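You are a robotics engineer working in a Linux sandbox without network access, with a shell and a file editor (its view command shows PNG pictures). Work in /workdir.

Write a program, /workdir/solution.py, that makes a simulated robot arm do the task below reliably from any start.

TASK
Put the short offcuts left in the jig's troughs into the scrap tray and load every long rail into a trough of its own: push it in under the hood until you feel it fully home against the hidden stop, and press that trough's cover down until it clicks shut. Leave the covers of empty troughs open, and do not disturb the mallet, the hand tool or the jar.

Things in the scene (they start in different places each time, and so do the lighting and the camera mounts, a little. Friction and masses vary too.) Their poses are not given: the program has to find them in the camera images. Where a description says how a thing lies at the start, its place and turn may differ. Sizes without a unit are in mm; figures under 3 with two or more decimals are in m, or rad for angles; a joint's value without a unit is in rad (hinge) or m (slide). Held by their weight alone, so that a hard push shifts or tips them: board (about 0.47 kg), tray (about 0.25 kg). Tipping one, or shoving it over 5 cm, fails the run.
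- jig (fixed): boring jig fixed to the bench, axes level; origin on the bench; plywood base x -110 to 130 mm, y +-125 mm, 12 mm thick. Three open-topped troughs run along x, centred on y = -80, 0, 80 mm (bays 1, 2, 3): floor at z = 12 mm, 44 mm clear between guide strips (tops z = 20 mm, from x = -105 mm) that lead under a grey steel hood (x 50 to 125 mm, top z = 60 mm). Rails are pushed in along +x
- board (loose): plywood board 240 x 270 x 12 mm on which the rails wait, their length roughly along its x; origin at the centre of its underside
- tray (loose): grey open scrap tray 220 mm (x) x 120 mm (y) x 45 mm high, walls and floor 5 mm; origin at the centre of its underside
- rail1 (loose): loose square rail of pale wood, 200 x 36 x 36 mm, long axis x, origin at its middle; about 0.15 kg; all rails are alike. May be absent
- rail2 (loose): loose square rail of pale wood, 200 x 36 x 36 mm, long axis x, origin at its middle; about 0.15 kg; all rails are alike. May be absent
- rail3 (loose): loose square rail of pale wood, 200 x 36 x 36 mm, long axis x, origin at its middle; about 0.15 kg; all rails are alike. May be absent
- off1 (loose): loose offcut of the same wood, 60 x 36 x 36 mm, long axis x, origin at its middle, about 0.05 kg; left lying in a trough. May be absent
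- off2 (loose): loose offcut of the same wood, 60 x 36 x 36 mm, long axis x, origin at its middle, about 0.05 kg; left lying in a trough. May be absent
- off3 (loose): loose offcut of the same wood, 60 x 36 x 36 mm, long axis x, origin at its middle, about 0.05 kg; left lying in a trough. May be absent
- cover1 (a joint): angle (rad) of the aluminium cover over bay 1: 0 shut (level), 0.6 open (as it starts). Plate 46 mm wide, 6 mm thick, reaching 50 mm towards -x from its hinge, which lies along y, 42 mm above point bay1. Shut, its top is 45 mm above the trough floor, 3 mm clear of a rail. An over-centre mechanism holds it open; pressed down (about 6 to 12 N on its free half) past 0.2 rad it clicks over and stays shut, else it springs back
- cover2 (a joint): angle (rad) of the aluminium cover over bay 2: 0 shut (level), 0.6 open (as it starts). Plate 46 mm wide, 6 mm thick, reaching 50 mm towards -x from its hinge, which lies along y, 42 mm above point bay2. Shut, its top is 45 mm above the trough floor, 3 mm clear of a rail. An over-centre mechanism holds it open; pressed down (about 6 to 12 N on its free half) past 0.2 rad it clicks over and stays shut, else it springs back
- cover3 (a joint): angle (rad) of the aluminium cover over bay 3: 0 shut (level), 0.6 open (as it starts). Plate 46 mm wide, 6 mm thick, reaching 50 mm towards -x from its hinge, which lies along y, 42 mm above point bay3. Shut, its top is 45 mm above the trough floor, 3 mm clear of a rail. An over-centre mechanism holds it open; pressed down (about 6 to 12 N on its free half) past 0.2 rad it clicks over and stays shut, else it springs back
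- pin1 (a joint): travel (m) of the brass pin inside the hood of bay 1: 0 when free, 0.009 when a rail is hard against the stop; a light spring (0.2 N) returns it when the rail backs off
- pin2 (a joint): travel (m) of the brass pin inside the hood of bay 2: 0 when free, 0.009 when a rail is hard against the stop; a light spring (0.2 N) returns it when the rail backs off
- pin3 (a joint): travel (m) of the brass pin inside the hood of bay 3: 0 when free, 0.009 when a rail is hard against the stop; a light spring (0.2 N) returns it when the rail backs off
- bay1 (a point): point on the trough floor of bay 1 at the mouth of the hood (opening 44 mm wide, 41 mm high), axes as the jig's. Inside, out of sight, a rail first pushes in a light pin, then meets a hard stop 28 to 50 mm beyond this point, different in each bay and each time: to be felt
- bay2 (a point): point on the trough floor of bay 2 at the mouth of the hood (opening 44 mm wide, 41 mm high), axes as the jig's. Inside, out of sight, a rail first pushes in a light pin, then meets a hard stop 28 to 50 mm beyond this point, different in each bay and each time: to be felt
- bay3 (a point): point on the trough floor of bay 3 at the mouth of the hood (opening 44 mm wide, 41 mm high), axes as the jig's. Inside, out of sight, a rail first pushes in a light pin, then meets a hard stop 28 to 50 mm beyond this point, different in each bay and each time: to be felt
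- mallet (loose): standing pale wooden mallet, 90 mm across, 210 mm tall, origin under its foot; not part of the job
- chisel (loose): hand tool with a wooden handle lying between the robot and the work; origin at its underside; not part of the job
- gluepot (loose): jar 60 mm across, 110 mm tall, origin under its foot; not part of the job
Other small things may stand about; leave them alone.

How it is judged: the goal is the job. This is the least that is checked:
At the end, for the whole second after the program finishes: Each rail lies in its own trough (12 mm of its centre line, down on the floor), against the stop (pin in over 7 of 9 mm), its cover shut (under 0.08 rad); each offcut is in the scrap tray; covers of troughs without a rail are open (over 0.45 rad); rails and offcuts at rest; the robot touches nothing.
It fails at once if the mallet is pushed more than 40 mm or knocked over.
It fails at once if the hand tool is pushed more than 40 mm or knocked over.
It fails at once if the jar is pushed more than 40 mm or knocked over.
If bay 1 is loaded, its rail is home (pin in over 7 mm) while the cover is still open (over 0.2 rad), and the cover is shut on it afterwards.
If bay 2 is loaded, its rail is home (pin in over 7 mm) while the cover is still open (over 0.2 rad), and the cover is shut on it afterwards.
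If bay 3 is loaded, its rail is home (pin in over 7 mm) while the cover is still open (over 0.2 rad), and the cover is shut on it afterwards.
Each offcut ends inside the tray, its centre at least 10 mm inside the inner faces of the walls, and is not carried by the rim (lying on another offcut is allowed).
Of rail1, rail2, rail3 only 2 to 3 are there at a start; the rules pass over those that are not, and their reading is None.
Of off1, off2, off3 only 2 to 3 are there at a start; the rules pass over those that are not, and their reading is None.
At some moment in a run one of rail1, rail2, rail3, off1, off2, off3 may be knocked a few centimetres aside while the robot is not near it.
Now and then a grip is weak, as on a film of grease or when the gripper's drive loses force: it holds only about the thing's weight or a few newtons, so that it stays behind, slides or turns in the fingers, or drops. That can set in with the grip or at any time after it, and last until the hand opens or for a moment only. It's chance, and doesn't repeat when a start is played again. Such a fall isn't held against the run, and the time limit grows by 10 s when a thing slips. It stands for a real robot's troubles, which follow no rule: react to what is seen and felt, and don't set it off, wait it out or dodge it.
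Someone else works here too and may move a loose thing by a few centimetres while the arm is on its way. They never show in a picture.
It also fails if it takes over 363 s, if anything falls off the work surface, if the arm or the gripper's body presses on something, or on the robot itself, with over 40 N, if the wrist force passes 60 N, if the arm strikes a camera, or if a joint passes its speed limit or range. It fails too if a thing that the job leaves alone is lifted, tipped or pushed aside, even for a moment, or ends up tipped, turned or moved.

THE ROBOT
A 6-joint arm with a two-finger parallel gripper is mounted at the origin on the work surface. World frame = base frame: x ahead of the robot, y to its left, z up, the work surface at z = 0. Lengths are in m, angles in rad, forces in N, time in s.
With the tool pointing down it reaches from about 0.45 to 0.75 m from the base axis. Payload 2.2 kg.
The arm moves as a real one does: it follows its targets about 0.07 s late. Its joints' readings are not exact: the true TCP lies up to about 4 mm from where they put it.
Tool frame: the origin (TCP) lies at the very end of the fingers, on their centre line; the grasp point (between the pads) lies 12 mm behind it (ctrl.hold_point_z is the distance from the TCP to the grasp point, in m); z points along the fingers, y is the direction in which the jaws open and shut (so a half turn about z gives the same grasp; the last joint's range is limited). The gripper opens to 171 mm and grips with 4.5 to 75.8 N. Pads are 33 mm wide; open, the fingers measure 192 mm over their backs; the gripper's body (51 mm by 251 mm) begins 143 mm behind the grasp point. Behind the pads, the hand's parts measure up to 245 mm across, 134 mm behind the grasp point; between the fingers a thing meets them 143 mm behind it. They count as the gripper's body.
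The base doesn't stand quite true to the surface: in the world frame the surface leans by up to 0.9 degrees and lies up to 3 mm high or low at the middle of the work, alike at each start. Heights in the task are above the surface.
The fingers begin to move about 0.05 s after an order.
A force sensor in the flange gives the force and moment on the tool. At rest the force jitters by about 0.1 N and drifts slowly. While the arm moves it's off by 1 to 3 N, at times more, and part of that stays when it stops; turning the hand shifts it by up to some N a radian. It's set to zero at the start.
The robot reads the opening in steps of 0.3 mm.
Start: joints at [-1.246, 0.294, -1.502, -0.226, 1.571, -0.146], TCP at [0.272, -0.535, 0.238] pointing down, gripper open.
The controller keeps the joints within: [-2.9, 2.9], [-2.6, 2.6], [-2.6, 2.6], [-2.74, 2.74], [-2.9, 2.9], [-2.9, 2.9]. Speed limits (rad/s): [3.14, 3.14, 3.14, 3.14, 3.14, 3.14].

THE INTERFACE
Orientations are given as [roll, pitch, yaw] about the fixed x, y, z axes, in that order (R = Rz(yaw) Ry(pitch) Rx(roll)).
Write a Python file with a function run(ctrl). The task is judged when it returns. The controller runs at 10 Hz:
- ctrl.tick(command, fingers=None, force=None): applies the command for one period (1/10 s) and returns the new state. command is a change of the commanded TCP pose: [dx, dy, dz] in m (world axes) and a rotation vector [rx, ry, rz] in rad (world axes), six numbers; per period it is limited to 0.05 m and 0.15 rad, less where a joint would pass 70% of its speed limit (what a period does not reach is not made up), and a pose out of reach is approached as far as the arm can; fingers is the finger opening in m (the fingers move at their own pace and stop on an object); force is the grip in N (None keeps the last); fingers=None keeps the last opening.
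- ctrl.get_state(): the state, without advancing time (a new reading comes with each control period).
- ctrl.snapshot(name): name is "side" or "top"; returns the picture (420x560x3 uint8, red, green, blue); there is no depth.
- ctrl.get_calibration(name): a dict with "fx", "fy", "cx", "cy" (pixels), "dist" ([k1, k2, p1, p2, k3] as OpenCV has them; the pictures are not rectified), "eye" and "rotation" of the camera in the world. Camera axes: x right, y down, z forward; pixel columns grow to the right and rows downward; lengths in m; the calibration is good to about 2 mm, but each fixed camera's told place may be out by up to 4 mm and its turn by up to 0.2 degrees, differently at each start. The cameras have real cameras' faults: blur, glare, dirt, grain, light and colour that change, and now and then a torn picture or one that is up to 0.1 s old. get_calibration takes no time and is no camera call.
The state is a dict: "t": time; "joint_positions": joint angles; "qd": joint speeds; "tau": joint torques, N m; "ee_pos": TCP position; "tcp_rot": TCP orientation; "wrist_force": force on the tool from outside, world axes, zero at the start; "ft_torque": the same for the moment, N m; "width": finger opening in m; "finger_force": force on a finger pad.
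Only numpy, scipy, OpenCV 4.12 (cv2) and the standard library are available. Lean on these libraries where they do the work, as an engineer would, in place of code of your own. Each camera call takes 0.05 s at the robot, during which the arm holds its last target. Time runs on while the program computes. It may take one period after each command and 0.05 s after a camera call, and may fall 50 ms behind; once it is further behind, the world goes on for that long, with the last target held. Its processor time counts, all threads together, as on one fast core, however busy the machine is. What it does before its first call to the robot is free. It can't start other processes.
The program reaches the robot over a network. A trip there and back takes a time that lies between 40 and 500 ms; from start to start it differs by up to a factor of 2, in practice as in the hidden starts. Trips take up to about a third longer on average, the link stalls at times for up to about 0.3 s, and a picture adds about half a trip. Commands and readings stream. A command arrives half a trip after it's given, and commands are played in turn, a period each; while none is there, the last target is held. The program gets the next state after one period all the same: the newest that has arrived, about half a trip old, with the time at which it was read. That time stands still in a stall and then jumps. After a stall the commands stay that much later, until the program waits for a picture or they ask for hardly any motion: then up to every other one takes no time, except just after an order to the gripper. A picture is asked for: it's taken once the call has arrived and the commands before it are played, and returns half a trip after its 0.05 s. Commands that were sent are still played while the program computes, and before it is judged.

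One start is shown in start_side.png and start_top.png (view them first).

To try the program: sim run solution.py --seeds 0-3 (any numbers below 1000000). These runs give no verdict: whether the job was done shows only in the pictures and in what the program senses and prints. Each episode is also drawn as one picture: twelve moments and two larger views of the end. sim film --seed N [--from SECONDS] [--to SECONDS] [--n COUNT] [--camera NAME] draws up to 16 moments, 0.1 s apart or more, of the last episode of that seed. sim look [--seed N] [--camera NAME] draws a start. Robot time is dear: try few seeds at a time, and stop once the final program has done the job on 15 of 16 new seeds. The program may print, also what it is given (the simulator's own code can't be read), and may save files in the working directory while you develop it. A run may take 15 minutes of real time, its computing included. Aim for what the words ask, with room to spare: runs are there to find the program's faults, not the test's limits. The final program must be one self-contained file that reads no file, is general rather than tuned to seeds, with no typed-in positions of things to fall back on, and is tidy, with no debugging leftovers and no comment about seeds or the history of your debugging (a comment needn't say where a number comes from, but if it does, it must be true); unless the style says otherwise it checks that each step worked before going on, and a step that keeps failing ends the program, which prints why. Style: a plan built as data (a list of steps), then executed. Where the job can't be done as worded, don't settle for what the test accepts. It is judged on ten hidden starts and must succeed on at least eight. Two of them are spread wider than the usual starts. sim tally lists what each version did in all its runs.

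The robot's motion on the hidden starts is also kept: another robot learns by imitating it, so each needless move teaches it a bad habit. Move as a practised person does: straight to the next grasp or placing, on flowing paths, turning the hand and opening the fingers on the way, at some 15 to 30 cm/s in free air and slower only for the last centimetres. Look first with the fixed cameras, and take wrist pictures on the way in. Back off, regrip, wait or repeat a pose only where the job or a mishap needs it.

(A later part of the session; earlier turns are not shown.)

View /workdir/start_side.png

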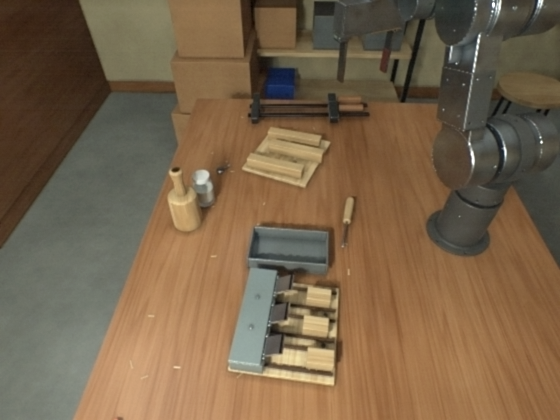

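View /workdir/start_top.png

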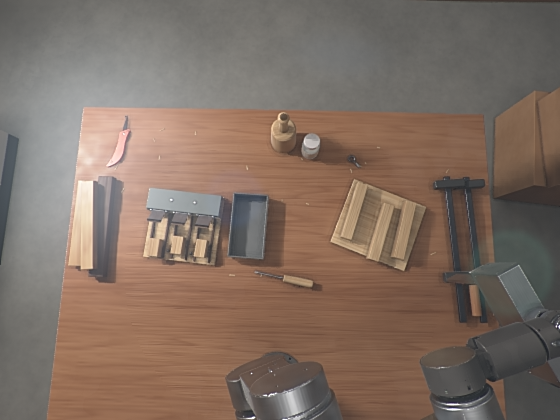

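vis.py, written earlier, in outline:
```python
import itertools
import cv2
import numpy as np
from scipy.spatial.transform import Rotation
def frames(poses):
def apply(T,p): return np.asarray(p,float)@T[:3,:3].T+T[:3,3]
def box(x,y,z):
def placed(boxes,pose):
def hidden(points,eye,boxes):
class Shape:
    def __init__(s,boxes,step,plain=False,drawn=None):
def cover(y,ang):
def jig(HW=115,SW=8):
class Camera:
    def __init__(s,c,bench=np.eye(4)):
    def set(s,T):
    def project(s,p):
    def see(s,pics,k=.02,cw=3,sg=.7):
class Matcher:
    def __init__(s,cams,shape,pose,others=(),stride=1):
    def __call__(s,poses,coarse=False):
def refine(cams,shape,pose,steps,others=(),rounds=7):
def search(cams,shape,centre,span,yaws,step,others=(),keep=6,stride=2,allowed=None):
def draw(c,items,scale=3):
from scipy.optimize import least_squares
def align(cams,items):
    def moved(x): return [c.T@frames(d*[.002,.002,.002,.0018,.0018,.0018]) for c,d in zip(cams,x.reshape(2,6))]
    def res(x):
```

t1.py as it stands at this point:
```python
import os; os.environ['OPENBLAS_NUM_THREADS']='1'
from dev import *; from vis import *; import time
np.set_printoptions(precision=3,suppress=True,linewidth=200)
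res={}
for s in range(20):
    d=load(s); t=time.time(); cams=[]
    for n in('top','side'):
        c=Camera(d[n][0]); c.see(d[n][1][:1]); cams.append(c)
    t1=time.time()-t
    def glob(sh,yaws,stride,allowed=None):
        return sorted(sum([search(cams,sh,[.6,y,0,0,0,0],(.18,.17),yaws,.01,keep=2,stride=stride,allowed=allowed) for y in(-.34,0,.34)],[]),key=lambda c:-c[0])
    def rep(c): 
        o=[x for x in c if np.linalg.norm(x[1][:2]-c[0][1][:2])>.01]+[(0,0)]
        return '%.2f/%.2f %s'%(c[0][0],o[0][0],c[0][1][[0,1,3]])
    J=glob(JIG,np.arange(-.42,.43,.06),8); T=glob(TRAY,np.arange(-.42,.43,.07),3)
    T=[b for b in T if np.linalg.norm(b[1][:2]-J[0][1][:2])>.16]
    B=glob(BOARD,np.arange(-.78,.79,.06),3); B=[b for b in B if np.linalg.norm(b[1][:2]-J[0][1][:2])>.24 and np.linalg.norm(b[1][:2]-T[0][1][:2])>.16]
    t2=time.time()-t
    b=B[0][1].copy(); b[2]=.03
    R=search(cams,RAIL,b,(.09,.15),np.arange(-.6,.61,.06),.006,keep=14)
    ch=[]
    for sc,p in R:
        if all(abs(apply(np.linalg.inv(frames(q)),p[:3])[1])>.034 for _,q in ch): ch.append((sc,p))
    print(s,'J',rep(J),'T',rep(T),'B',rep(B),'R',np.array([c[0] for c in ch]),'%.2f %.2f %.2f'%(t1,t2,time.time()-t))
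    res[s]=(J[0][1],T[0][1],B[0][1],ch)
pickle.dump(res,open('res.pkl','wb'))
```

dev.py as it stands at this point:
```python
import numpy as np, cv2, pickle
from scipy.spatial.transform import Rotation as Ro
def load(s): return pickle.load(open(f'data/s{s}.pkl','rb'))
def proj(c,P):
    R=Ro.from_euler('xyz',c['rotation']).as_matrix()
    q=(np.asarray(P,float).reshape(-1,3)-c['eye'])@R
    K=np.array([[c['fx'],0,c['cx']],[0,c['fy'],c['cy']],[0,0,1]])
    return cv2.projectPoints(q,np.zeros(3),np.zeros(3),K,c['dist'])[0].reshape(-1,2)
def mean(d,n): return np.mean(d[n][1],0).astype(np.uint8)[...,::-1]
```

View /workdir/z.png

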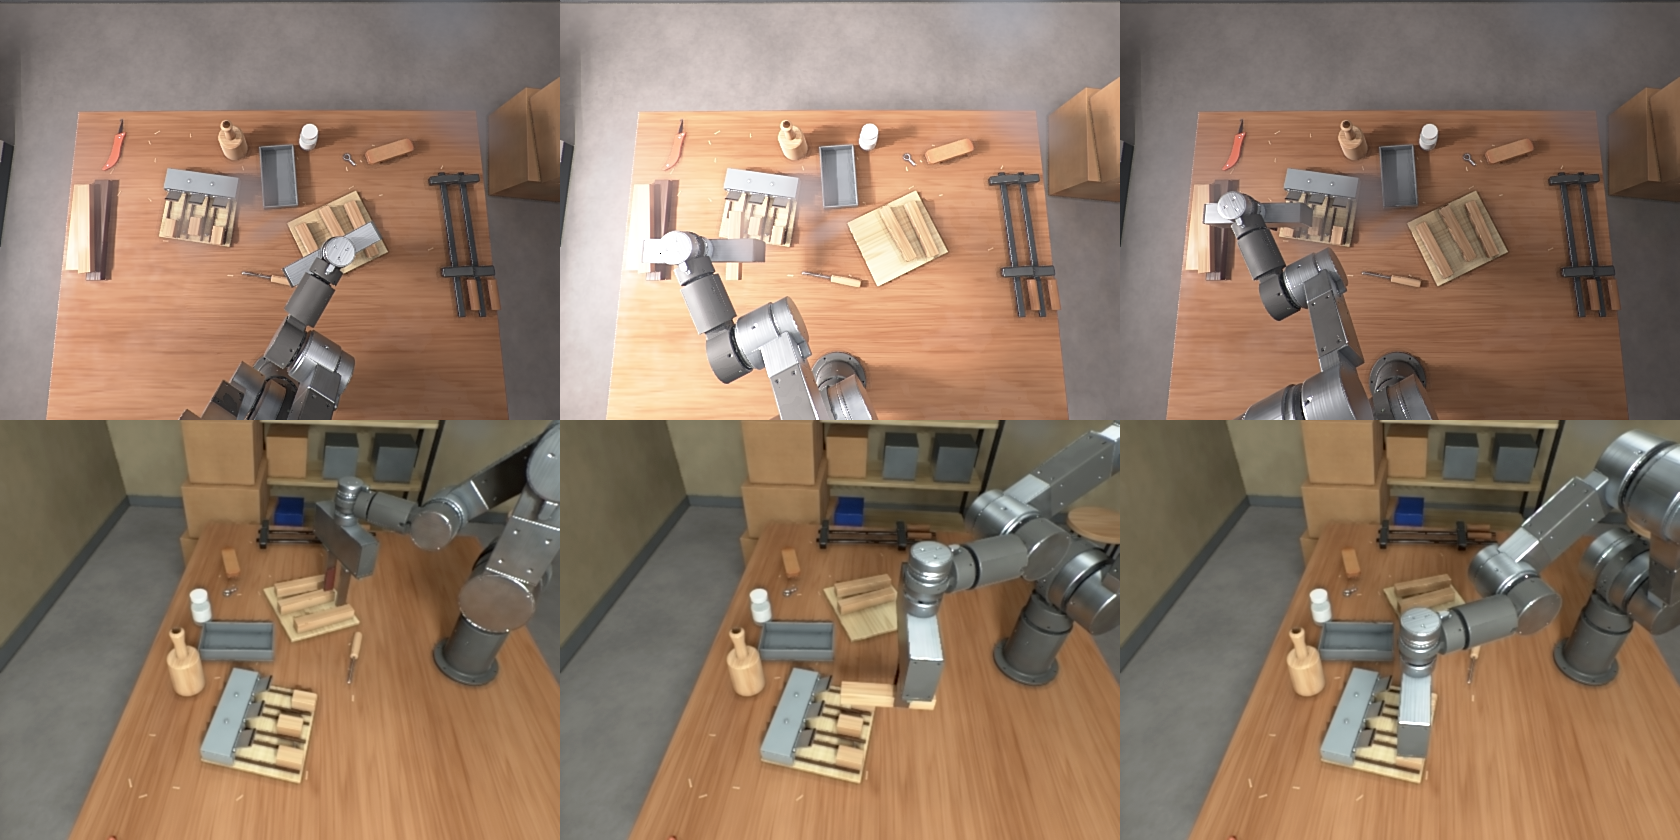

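```bash
cd /workdir; cat > t7.py <<'E'
from dev import *; from vis import *
np.set_printoptions(precision=4,suppress=True,linewidth=200)
log,pics=pickle.load(open('probe.pkl','rb'))
Q=np.array([s['joint_positions'] for _,_,s in log]); P=np.array([s['ee_pos'] for _,_,s in log]); Z=Ro.from_euler('xyz',[s['tcp_rot'] for _,_,s in log]).as_matrix()[:,:,2]
def fk(x,Q,Z):
    h,a,b,c,l,t=x; e=np.c_[np.cos(Q[:,0]),np.sin(Q[:,0]),0*Q[:,0]]; n=np.cross([0,0,1],e); up=np.array([0,0,1])
    d=lambda q:e*np.sin(q)[:,None]+up*np.cos(q)[:,None]
    el=h*up+a*d(Q[:,1]); w=el+b*d(Q[:,1]-Q[:,2]); w2=w+l*n; w3=w2+c*d(Q[:,1]-Q[:,2]+Q[:,3]); return el,w,w2,w3,w3+t*Z
r=least_squares(lambda x:(fk(x,Q,Z)[-1]-P).ravel(),[.3,.3,.3,.22,.09,.3]); print(r.x,r.fun.std(),Q[-1],P[-1])
d=load(0); out=[]
for k,n in enumerate(d):
    c=Camera(d[n][0]); row=[]
    for i in(2,4,5):
        s,im=pics[i]; c.see([im[k]]); I=np.clip(c.image,0,255).astype(np.uint8)[...,::-1].copy()
        pts=np.vstack(fk(r.x,s['joint_positions'][None],Ro.from_euler('xyz',s['tcp_rot']).as_matrix()[None,:,2]))
        cv2.polylines(I,[c.project(pts).astype(np.int32)],0,(0,0,255)); row.append(I)
    out.append(np.hstack(row))
row=[]
for s,n,u in((0,'side',(186,242)),(0,'top',(233,140)),(8,'side',(195,210))):
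    row.append(cv2.resize(cv2.getRectSubPix(mean(load(s),n).copy(),(80,80),u),(560,560),interpolation=cv2.INTER_CUBIC))
cv2.imwrite('z.png',np.vstack(out+[np.hstack(row)]))
E
python3 t7.py
```

View /workdir/z.png

```text
[0.3192 0.3147 0.2872 0.2224 0.0874 0.3176] 6.736878590961501e-12 [-0.1031  0.2444 -2.4694 -1.1666  1.5704 -0.1031] [0.4319 0.0431 0.051 ]
```

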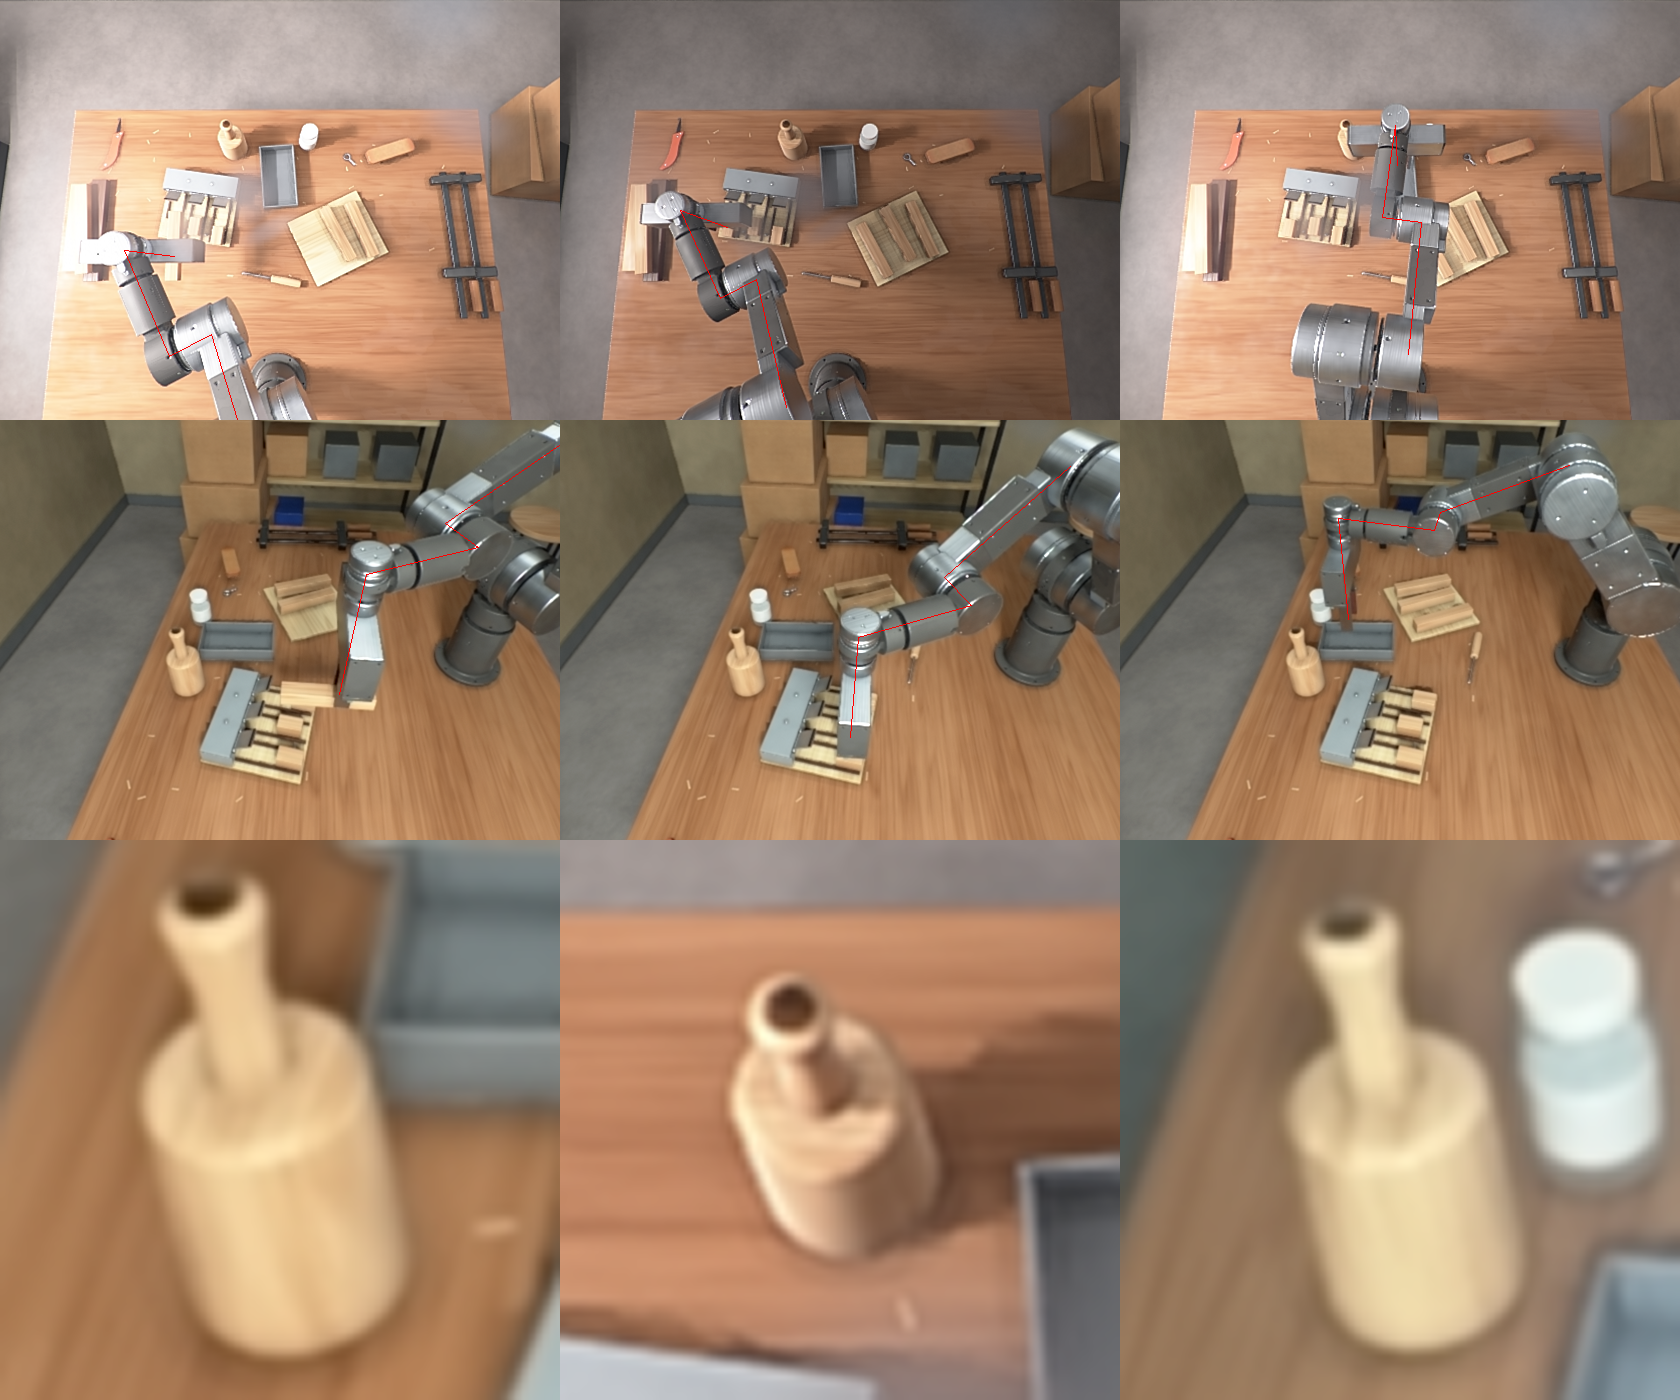

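```bash
cd /workdir; cat > solution.py <<'E'
"""Clear the offcuts from the boring jig, load the rails and shut their covers.

Things are found by matching the edges of their 3-D models in both cameras. The
plan is a list of steps; each step checks its result and is retried after a mishap.
The arm is stiff and its readings come late, so wood is pushed only with a light
grip, which slides long before the force at the wrist gets high.

A pose is (x, y, z, yaw, pitch, roll) in the bench frame, whose z = 0 is the work
surface. The hand's pose is that of its fingertips, all angles 0 when it points down.
"""
import itertools
from dataclasses import dataclass
from typing import Callable, NamedTuple

import cv2
import numpy as np
from scipy.optimize import least_squares
from scipy.spatial.transform import Rotation

MM = 1e-3

# The robot and its cell.
START = (0.272, -0.535, 0.238, -1.1, 0, 0)      # commanded at the start, world frame
BENCH = (0, 0, -0.008, 0, -0.012, -0.005)       # the surface's lean, measured by camera and touch
SHOULDER_Z, UPPER_ARM, FOREARM = 0.319, 0.315, 0.287
WRIST_LINK, WRIST_OFFSET, HAND_LENGTH = 0.222, 0.087, 0.318
STRETCH = (0.176, 0.585)                        # usable distance from shoulder to wrist
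SENSOR_HEIGHT = 0.245                           # force sensor above the fingertips, roughly
PERIOD = 0.1

# The job, in the jig's frame.
SIDE = 36 * MM                                  # cross-section of rails and offcuts
BAY_Y = (-80 * MM, 0.0, 80 * MM)
FLOOR = 12 * MM
COVER_OPEN = 0.6
PUSH_LIMIT = -18 * MM                           # upright fingers stay clear of an open cover to here

# How it is done.
FAST, NEAR, FEEL, CREEP = 0.28, 0.10, 0.025, 0.004      # m/s
ACCELERATION = 0.7
TURN_RADIUS = 0.28                              # path length that one radian of turn counts for
TRAVEL_Z, RAIL_TRAVEL_Z = 0.13, 0.185
LIGHT_GRIP, FIRM_GRIP = 10.0, 30.0
ATTEMPTS = 5


class Mishap(Exception):
    """A step did not work. `dropped_at` is where the hand lost its load, if it did."""

    def __init__(self, why, dropped_at=None):
        super().__init__(why)
        self.dropped_at = dropped_at


# ------------------------------------------------------------------ geometry

def pose(x=0.0, y=0.0, z=0.0, yaw=0.0, pitch=0.0, roll=0.0):
    return np.array([x, y, z, yaw, pitch, roll], float)


def frame(poses):
    """The 4x4 matrix of a pose, or of each of many."""
    poses = np.asarray(poses, float)
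    matrix = np.zeros(poses.shape[:-1] + (4, 4))
    matrix[..., :3, :3] = Rotation.from_euler("ZYX", poses[..., 3:]).as_matrix()
    matrix[..., :3, 3] = poses[..., :3]
    matrix[..., 3, 3] = 1
    return matrix


def pose_of(matrix):
    angles = Rotation.from_matrix(matrix[:3, :3]).as_euler("ZYX")
    return np.r_[matrix[:3, 3], angles]


def compose(outer, inner):
    return pose_of(frame(outer) @ frame(inner))


def inverse(p):
    return pose_of(np.linalg.inv(frame(p)))


def transform(matrix, points):
    return np.asarray(points) @ matrix[:3, :3].T + matrix[:3, 3]


def local(matrix, points):
    return (np.asarray(points) - matrix[:3, 3]) @ matrix[:3, :3]


def at_height(p, z):
    return np.r_[p[:2], z, p[3:]]


def spread(limit, step):
    """Multiples of `step` from -limit to limit."""
    count = int(limit / step + 1e-6)
    return np.arange(-count, count + 1) * step


def grid(centre, span_x, span_y, step, yaws):
    """Level poses around `centre`, along its own axes."""
    x, y, yaw = (a.ravel() for a in np.meshgrid(spread(span_x, step), spread(span_y, step), yaws))
    places = transform(frame(pose(*centre[:4])), np.c_[x, y, 0 * x])
    return np.c_[places, centre[3] + yaw, 0 * x, 0 * x]


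class Box(NamedTuple):
    frame: np.ndarray
    half: np.ndarray

    def points(self, counts=(2, 2, 2)):
        """A lattice through the box; by default its corners."""
        unit = np.array(list(itertools.product(*[np.linspace(-1, 1, n) for n in counts])))
        return transform(self.frame, unit * self.half)


def box(x, y, z):
    """A box from its limits in mm."""
    limits = np.array([x, y, z]) * MM
    return Box(frame(pose(*limits.mean(1))), np.ptp(limits, axis=1) / 2)


def bar(a, b, radius):
    """A box around the line from a to b."""
    d = b - a
    direction = np.arctan2(d[1], d[0]), -np.arctan2(d[2], np.hypot(d[0], d[1]))
    return Box(frame(pose(*(a + b) / 2, *direction)), radius + np.r_[np.linalg.norm(d) / 2, 0, 0])


def placed(boxes, p):
    matrix = frame(p)
    return [Box(matrix @ b.frame, b.half) for b in boxes]


def hidden(points, eye, boxes):
    """Which points have a box between them and the eye."""
    result = np.zeros(len(points), bool)
    for matrix, half in boxes:
        start, ray = local(matrix, points), (eye - points) @ matrix[:3, :3] + 1e-12
        a, b = (0.3 * MM - half - start) / ray, (half - 0.3 * MM - start) / ray
        result |= np.maximum(np.minimum(a, b).max(1), 0) < np.maximum(a, b).min(1)
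    return result


def clearance(points, boxes):
    """Least distance from the points to the boxes, negative inside one."""
    least = np.inf
    for matrix, half in boxes:
        out = np.abs(local(matrix, points)) - half
        gaps = np.linalg.norm(np.maximum(out, 0), axis=1) + np.minimum(out.max(1), 0)
        least = min(least, gaps.min())
    return least


# -------------------------------------------------------------------- models

class Shape:
    """A solid made of boxes, with samples along the edges that show in a picture."""

    def __init__(self, boxes, drawn=None, step=12 * MM):
        self.boxes = boxes
        lines = [self.line(b, axis, corner, step) for b in drawn or boxes for axis in range(3)
                 for corner in itertools.product((-1, 1), repeat=2) if b.half[axis] > 10 * MM]
        self.points, self.along = map(np.vstack, zip(*lines))
        self.weights = np.ones(len(self.points))
        self.radius = np.abs(self.points[:, :2]).max()

    @staticmethod
    def line(solid, axis, across, step):
        """Samples of a line through a box: their places, and the stretch each stands for."""
        count = round(2 * solid.half[axis] / step)
        unit = np.insert(np.tile(np.array(across, float), (count, 1)), axis,
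                         (2 * np.arange(count) + 1) / count - 1, axis=1)
        along = solid.frame[:3, axis] * 2 * solid.half[axis] / count
        return transform(solid.frame, unit * solid.half), np.tile(along, (count, 1))

    def edges(self, eye):
        """Places, stretches and weights of the edge samples seen from `eye`."""
        seen = ~hidden(self.points, eye, self.boxes)
        return self.points[seen], self.along[seen], self.weights[seen]


class Timber(Shape):
    """A square piece of wood. Its faces count too: pale, and with no edges across the grain."""

    def __init__(self, length, step, end_weight, foot_weight, cross_grain, dark, bright):
        super().__init__([box((-length / 2, length / 2), (-18, 18), (-18, 18))], step=step)
        self.length = length * MM
        self.weights = np.where(self.along[:, 0] == 0, end_weight,
                                np.where(self.points[:, 2] > 0, 1, foot_weight))
        self.cross_grain, self.dark, self.bright = cross_grain, dark, bright
        stripes = [s for a in (-1, 1) for b in (-0.3, 0.3) for s in ((a, b), (b, a))]
        lines = [self.line(self.boxes[0], 0, s, step) for s in stripes]
        self.face_points, self.face_along = map(np.vstack, zip(*lines))

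    def faces(self, eye):
        """Places, stretches and weights of the samples on faces turned towards `eye`."""
        normals = np.round(self.face_points / (SIDE / 2)) * (0, 1, 1)
        facing = normals @ eye / np.linalg.norm(eye) - 0.3
        seen = facing > 0
        return self.face_points[seen], self.face_along[seen], facing[seen]


class Mallet(Shape):
    """A round head under a round handle, seen by its outline."""

    def __init__(self):
        super().__init__([box((-45, 45), (-45, 45), (0, 110)), box((-20, 20), (-20, 20), (110, 210))])

    def edges(self, eye):
        towards, step = np.arctan2(eye[1], eye[0]), 8 * MM
        flank = np.array([-np.sin(towards), np.cos(towards), 0])
        samples = [(side * radius * flank + (0, 0, z), (0, 0, step))
                   for radius, low, high in ((0.044, 0.005, 0.095), (0.016, 0.13, 0.2))
                   for z in np.arange(low, high, step) for side in (-1, 1)]
        for radius, z, arc in ((0.044, 0.002, np.pi / 2), (0.011, 0.21, np.pi)):
            samples += [((radius * np.cos(a), radius * np.sin(a), z), (-step * np.sin(a), step * np.cos(a), 0))
                        for a in towards + spread(arc, step / radius)]
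        points, along = map(np.array, zip(*samples))
        return points, along, np.ones(len(points))


def cover_pose(bay, angle):
    """A cover's hinge in the jig's frame."""
    return pose(50 * MM, BAY_Y[bay], FLOOR + 42 * MM, pitch=angle)


def jig_shape(angles):
    strips = [box((-105, 50), (y / MM + 22 * s, y / MM + 29.5 * s), (12, 20)) for y in BAY_Y for s in (-1, 1)]
    covers = [placed(COVER.boxes, cover_pose(bay, angle))[0] for bay, angle in enumerate(angles)]
    return Shape([box((-110, 130), (-125, 125), (0, 12)), box((50, 125), (-124, 124), (12, 60))] + strips + covers)


COVER = Shape([box((-50, 0), (-23, 23), (-3, 3))], step=6 * MM)
BOARD = Shape([box((-120, 120), (-135, 135), (0, 12))])
TRAY = Shape([box((-110, 110), (-60, 60), (0, 5))]
             + [box((-110, 110), (55 * s, 60 * s), (0, 45)) for s in (-1, 1)]
             + [box((105 * s, 110 * s), (-60, 60), (0, 45)) for s in (-1, 1)],
             drawn=[box((-110, 110), (-60, 60), (0, 45)), box((-105, 105), (-55, 55), (5, 45))])
RAIL = Timber(200, 9 * MM, end_weight=3.0, foot_weight=0.6, cross_grain=2.5, dark=0.13, bright=0.01)
OFFCUT = Timber(60, 7 * MM, end_weight=1.0, foot_weight=0.2, cross_grain=0.4, dark=0.02, bright=0.1)
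MALLET = Mallet()
HAND_BODY = box((-26, 26), (-126, 126), (145, 225))


def finger_boxes(opening):
    inner = opening / MM / 2
    return [box((-16.5, 16.5), (inner * s, (inner + 10.5) * s), (0, 150)) for s in (-1, 1)]


def arm_joints(hand):
    """Shoulder, elbow, both ends of the wrist's axle and the top of the hand, for a hand pose."""
    up = frame(hand)[:3, 2]
    top = hand[:3] + HAND_LENGTH * up
    swing = np.arctan2(top[1], top[0]) - np.arcsin(WRIST_OFFSET / np.hypot(top[0], top[1]))
    axle = np.array([-np.sin(swing), np.cos(swing), 0])
    link = np.cross(axle, up)
    outer = top - WRIST_LINK * link / np.linalg.norm(link)
    shoulder, wrist = np.array([0, 0, SHOULDER_Z]), outer - WRIST_OFFSET * axle
    stretch = np.linalg.norm(wrist - shoulder)
    out = (wrist - shoulder) / stretch
    run_out = (stretch ** 2 + UPPER_ARM ** 2 - FOREARM ** 2) / (2 * stretch)
    elbow = shoulder + run_out * out + np.sqrt(max(UPPER_ARM ** 2 - run_out ** 2, 0)) * np.cross(out, axle)
    return shoulder, elbow, wrist, outer, top


def in_reach(hand):
    shoulder, _, wrist, _, _ = arm_joints(hand)
    return STRETCH[0] < np.linalg.norm(wrist - shoulder) < STRETCH[1]


def arm_boxes(hand, opening):
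    """The parts of the robot that can block a camera's view of the work."""
    _, elbow, wrist, outer, top = arm_joints(hand)
    neck = box((-32, 32), (-32, 32), (225, 355))
    return (placed(finger_boxes(opening) + [HAND_BODY, neck], hand)
            + [bar(top, outer, 0.033), bar(outer, wrist, 0.048), bar(wrist, elbow, 0.035)])


@dataclass(eq=False)
class Thing:
    name: str
    shape: Shape
    pose: np.ndarray
    done: bool = False          # a piece that has been put where it belongs
    clarity: dict = None        # how well it matched in each camera when it was found

    @property
    def boxes(self):
        return placed(self.shape.boxes, self.pose)


def boxes_of(things):
    return [b for thing in things for b in thing.boxes]


def resting(shape, poses, boxes):
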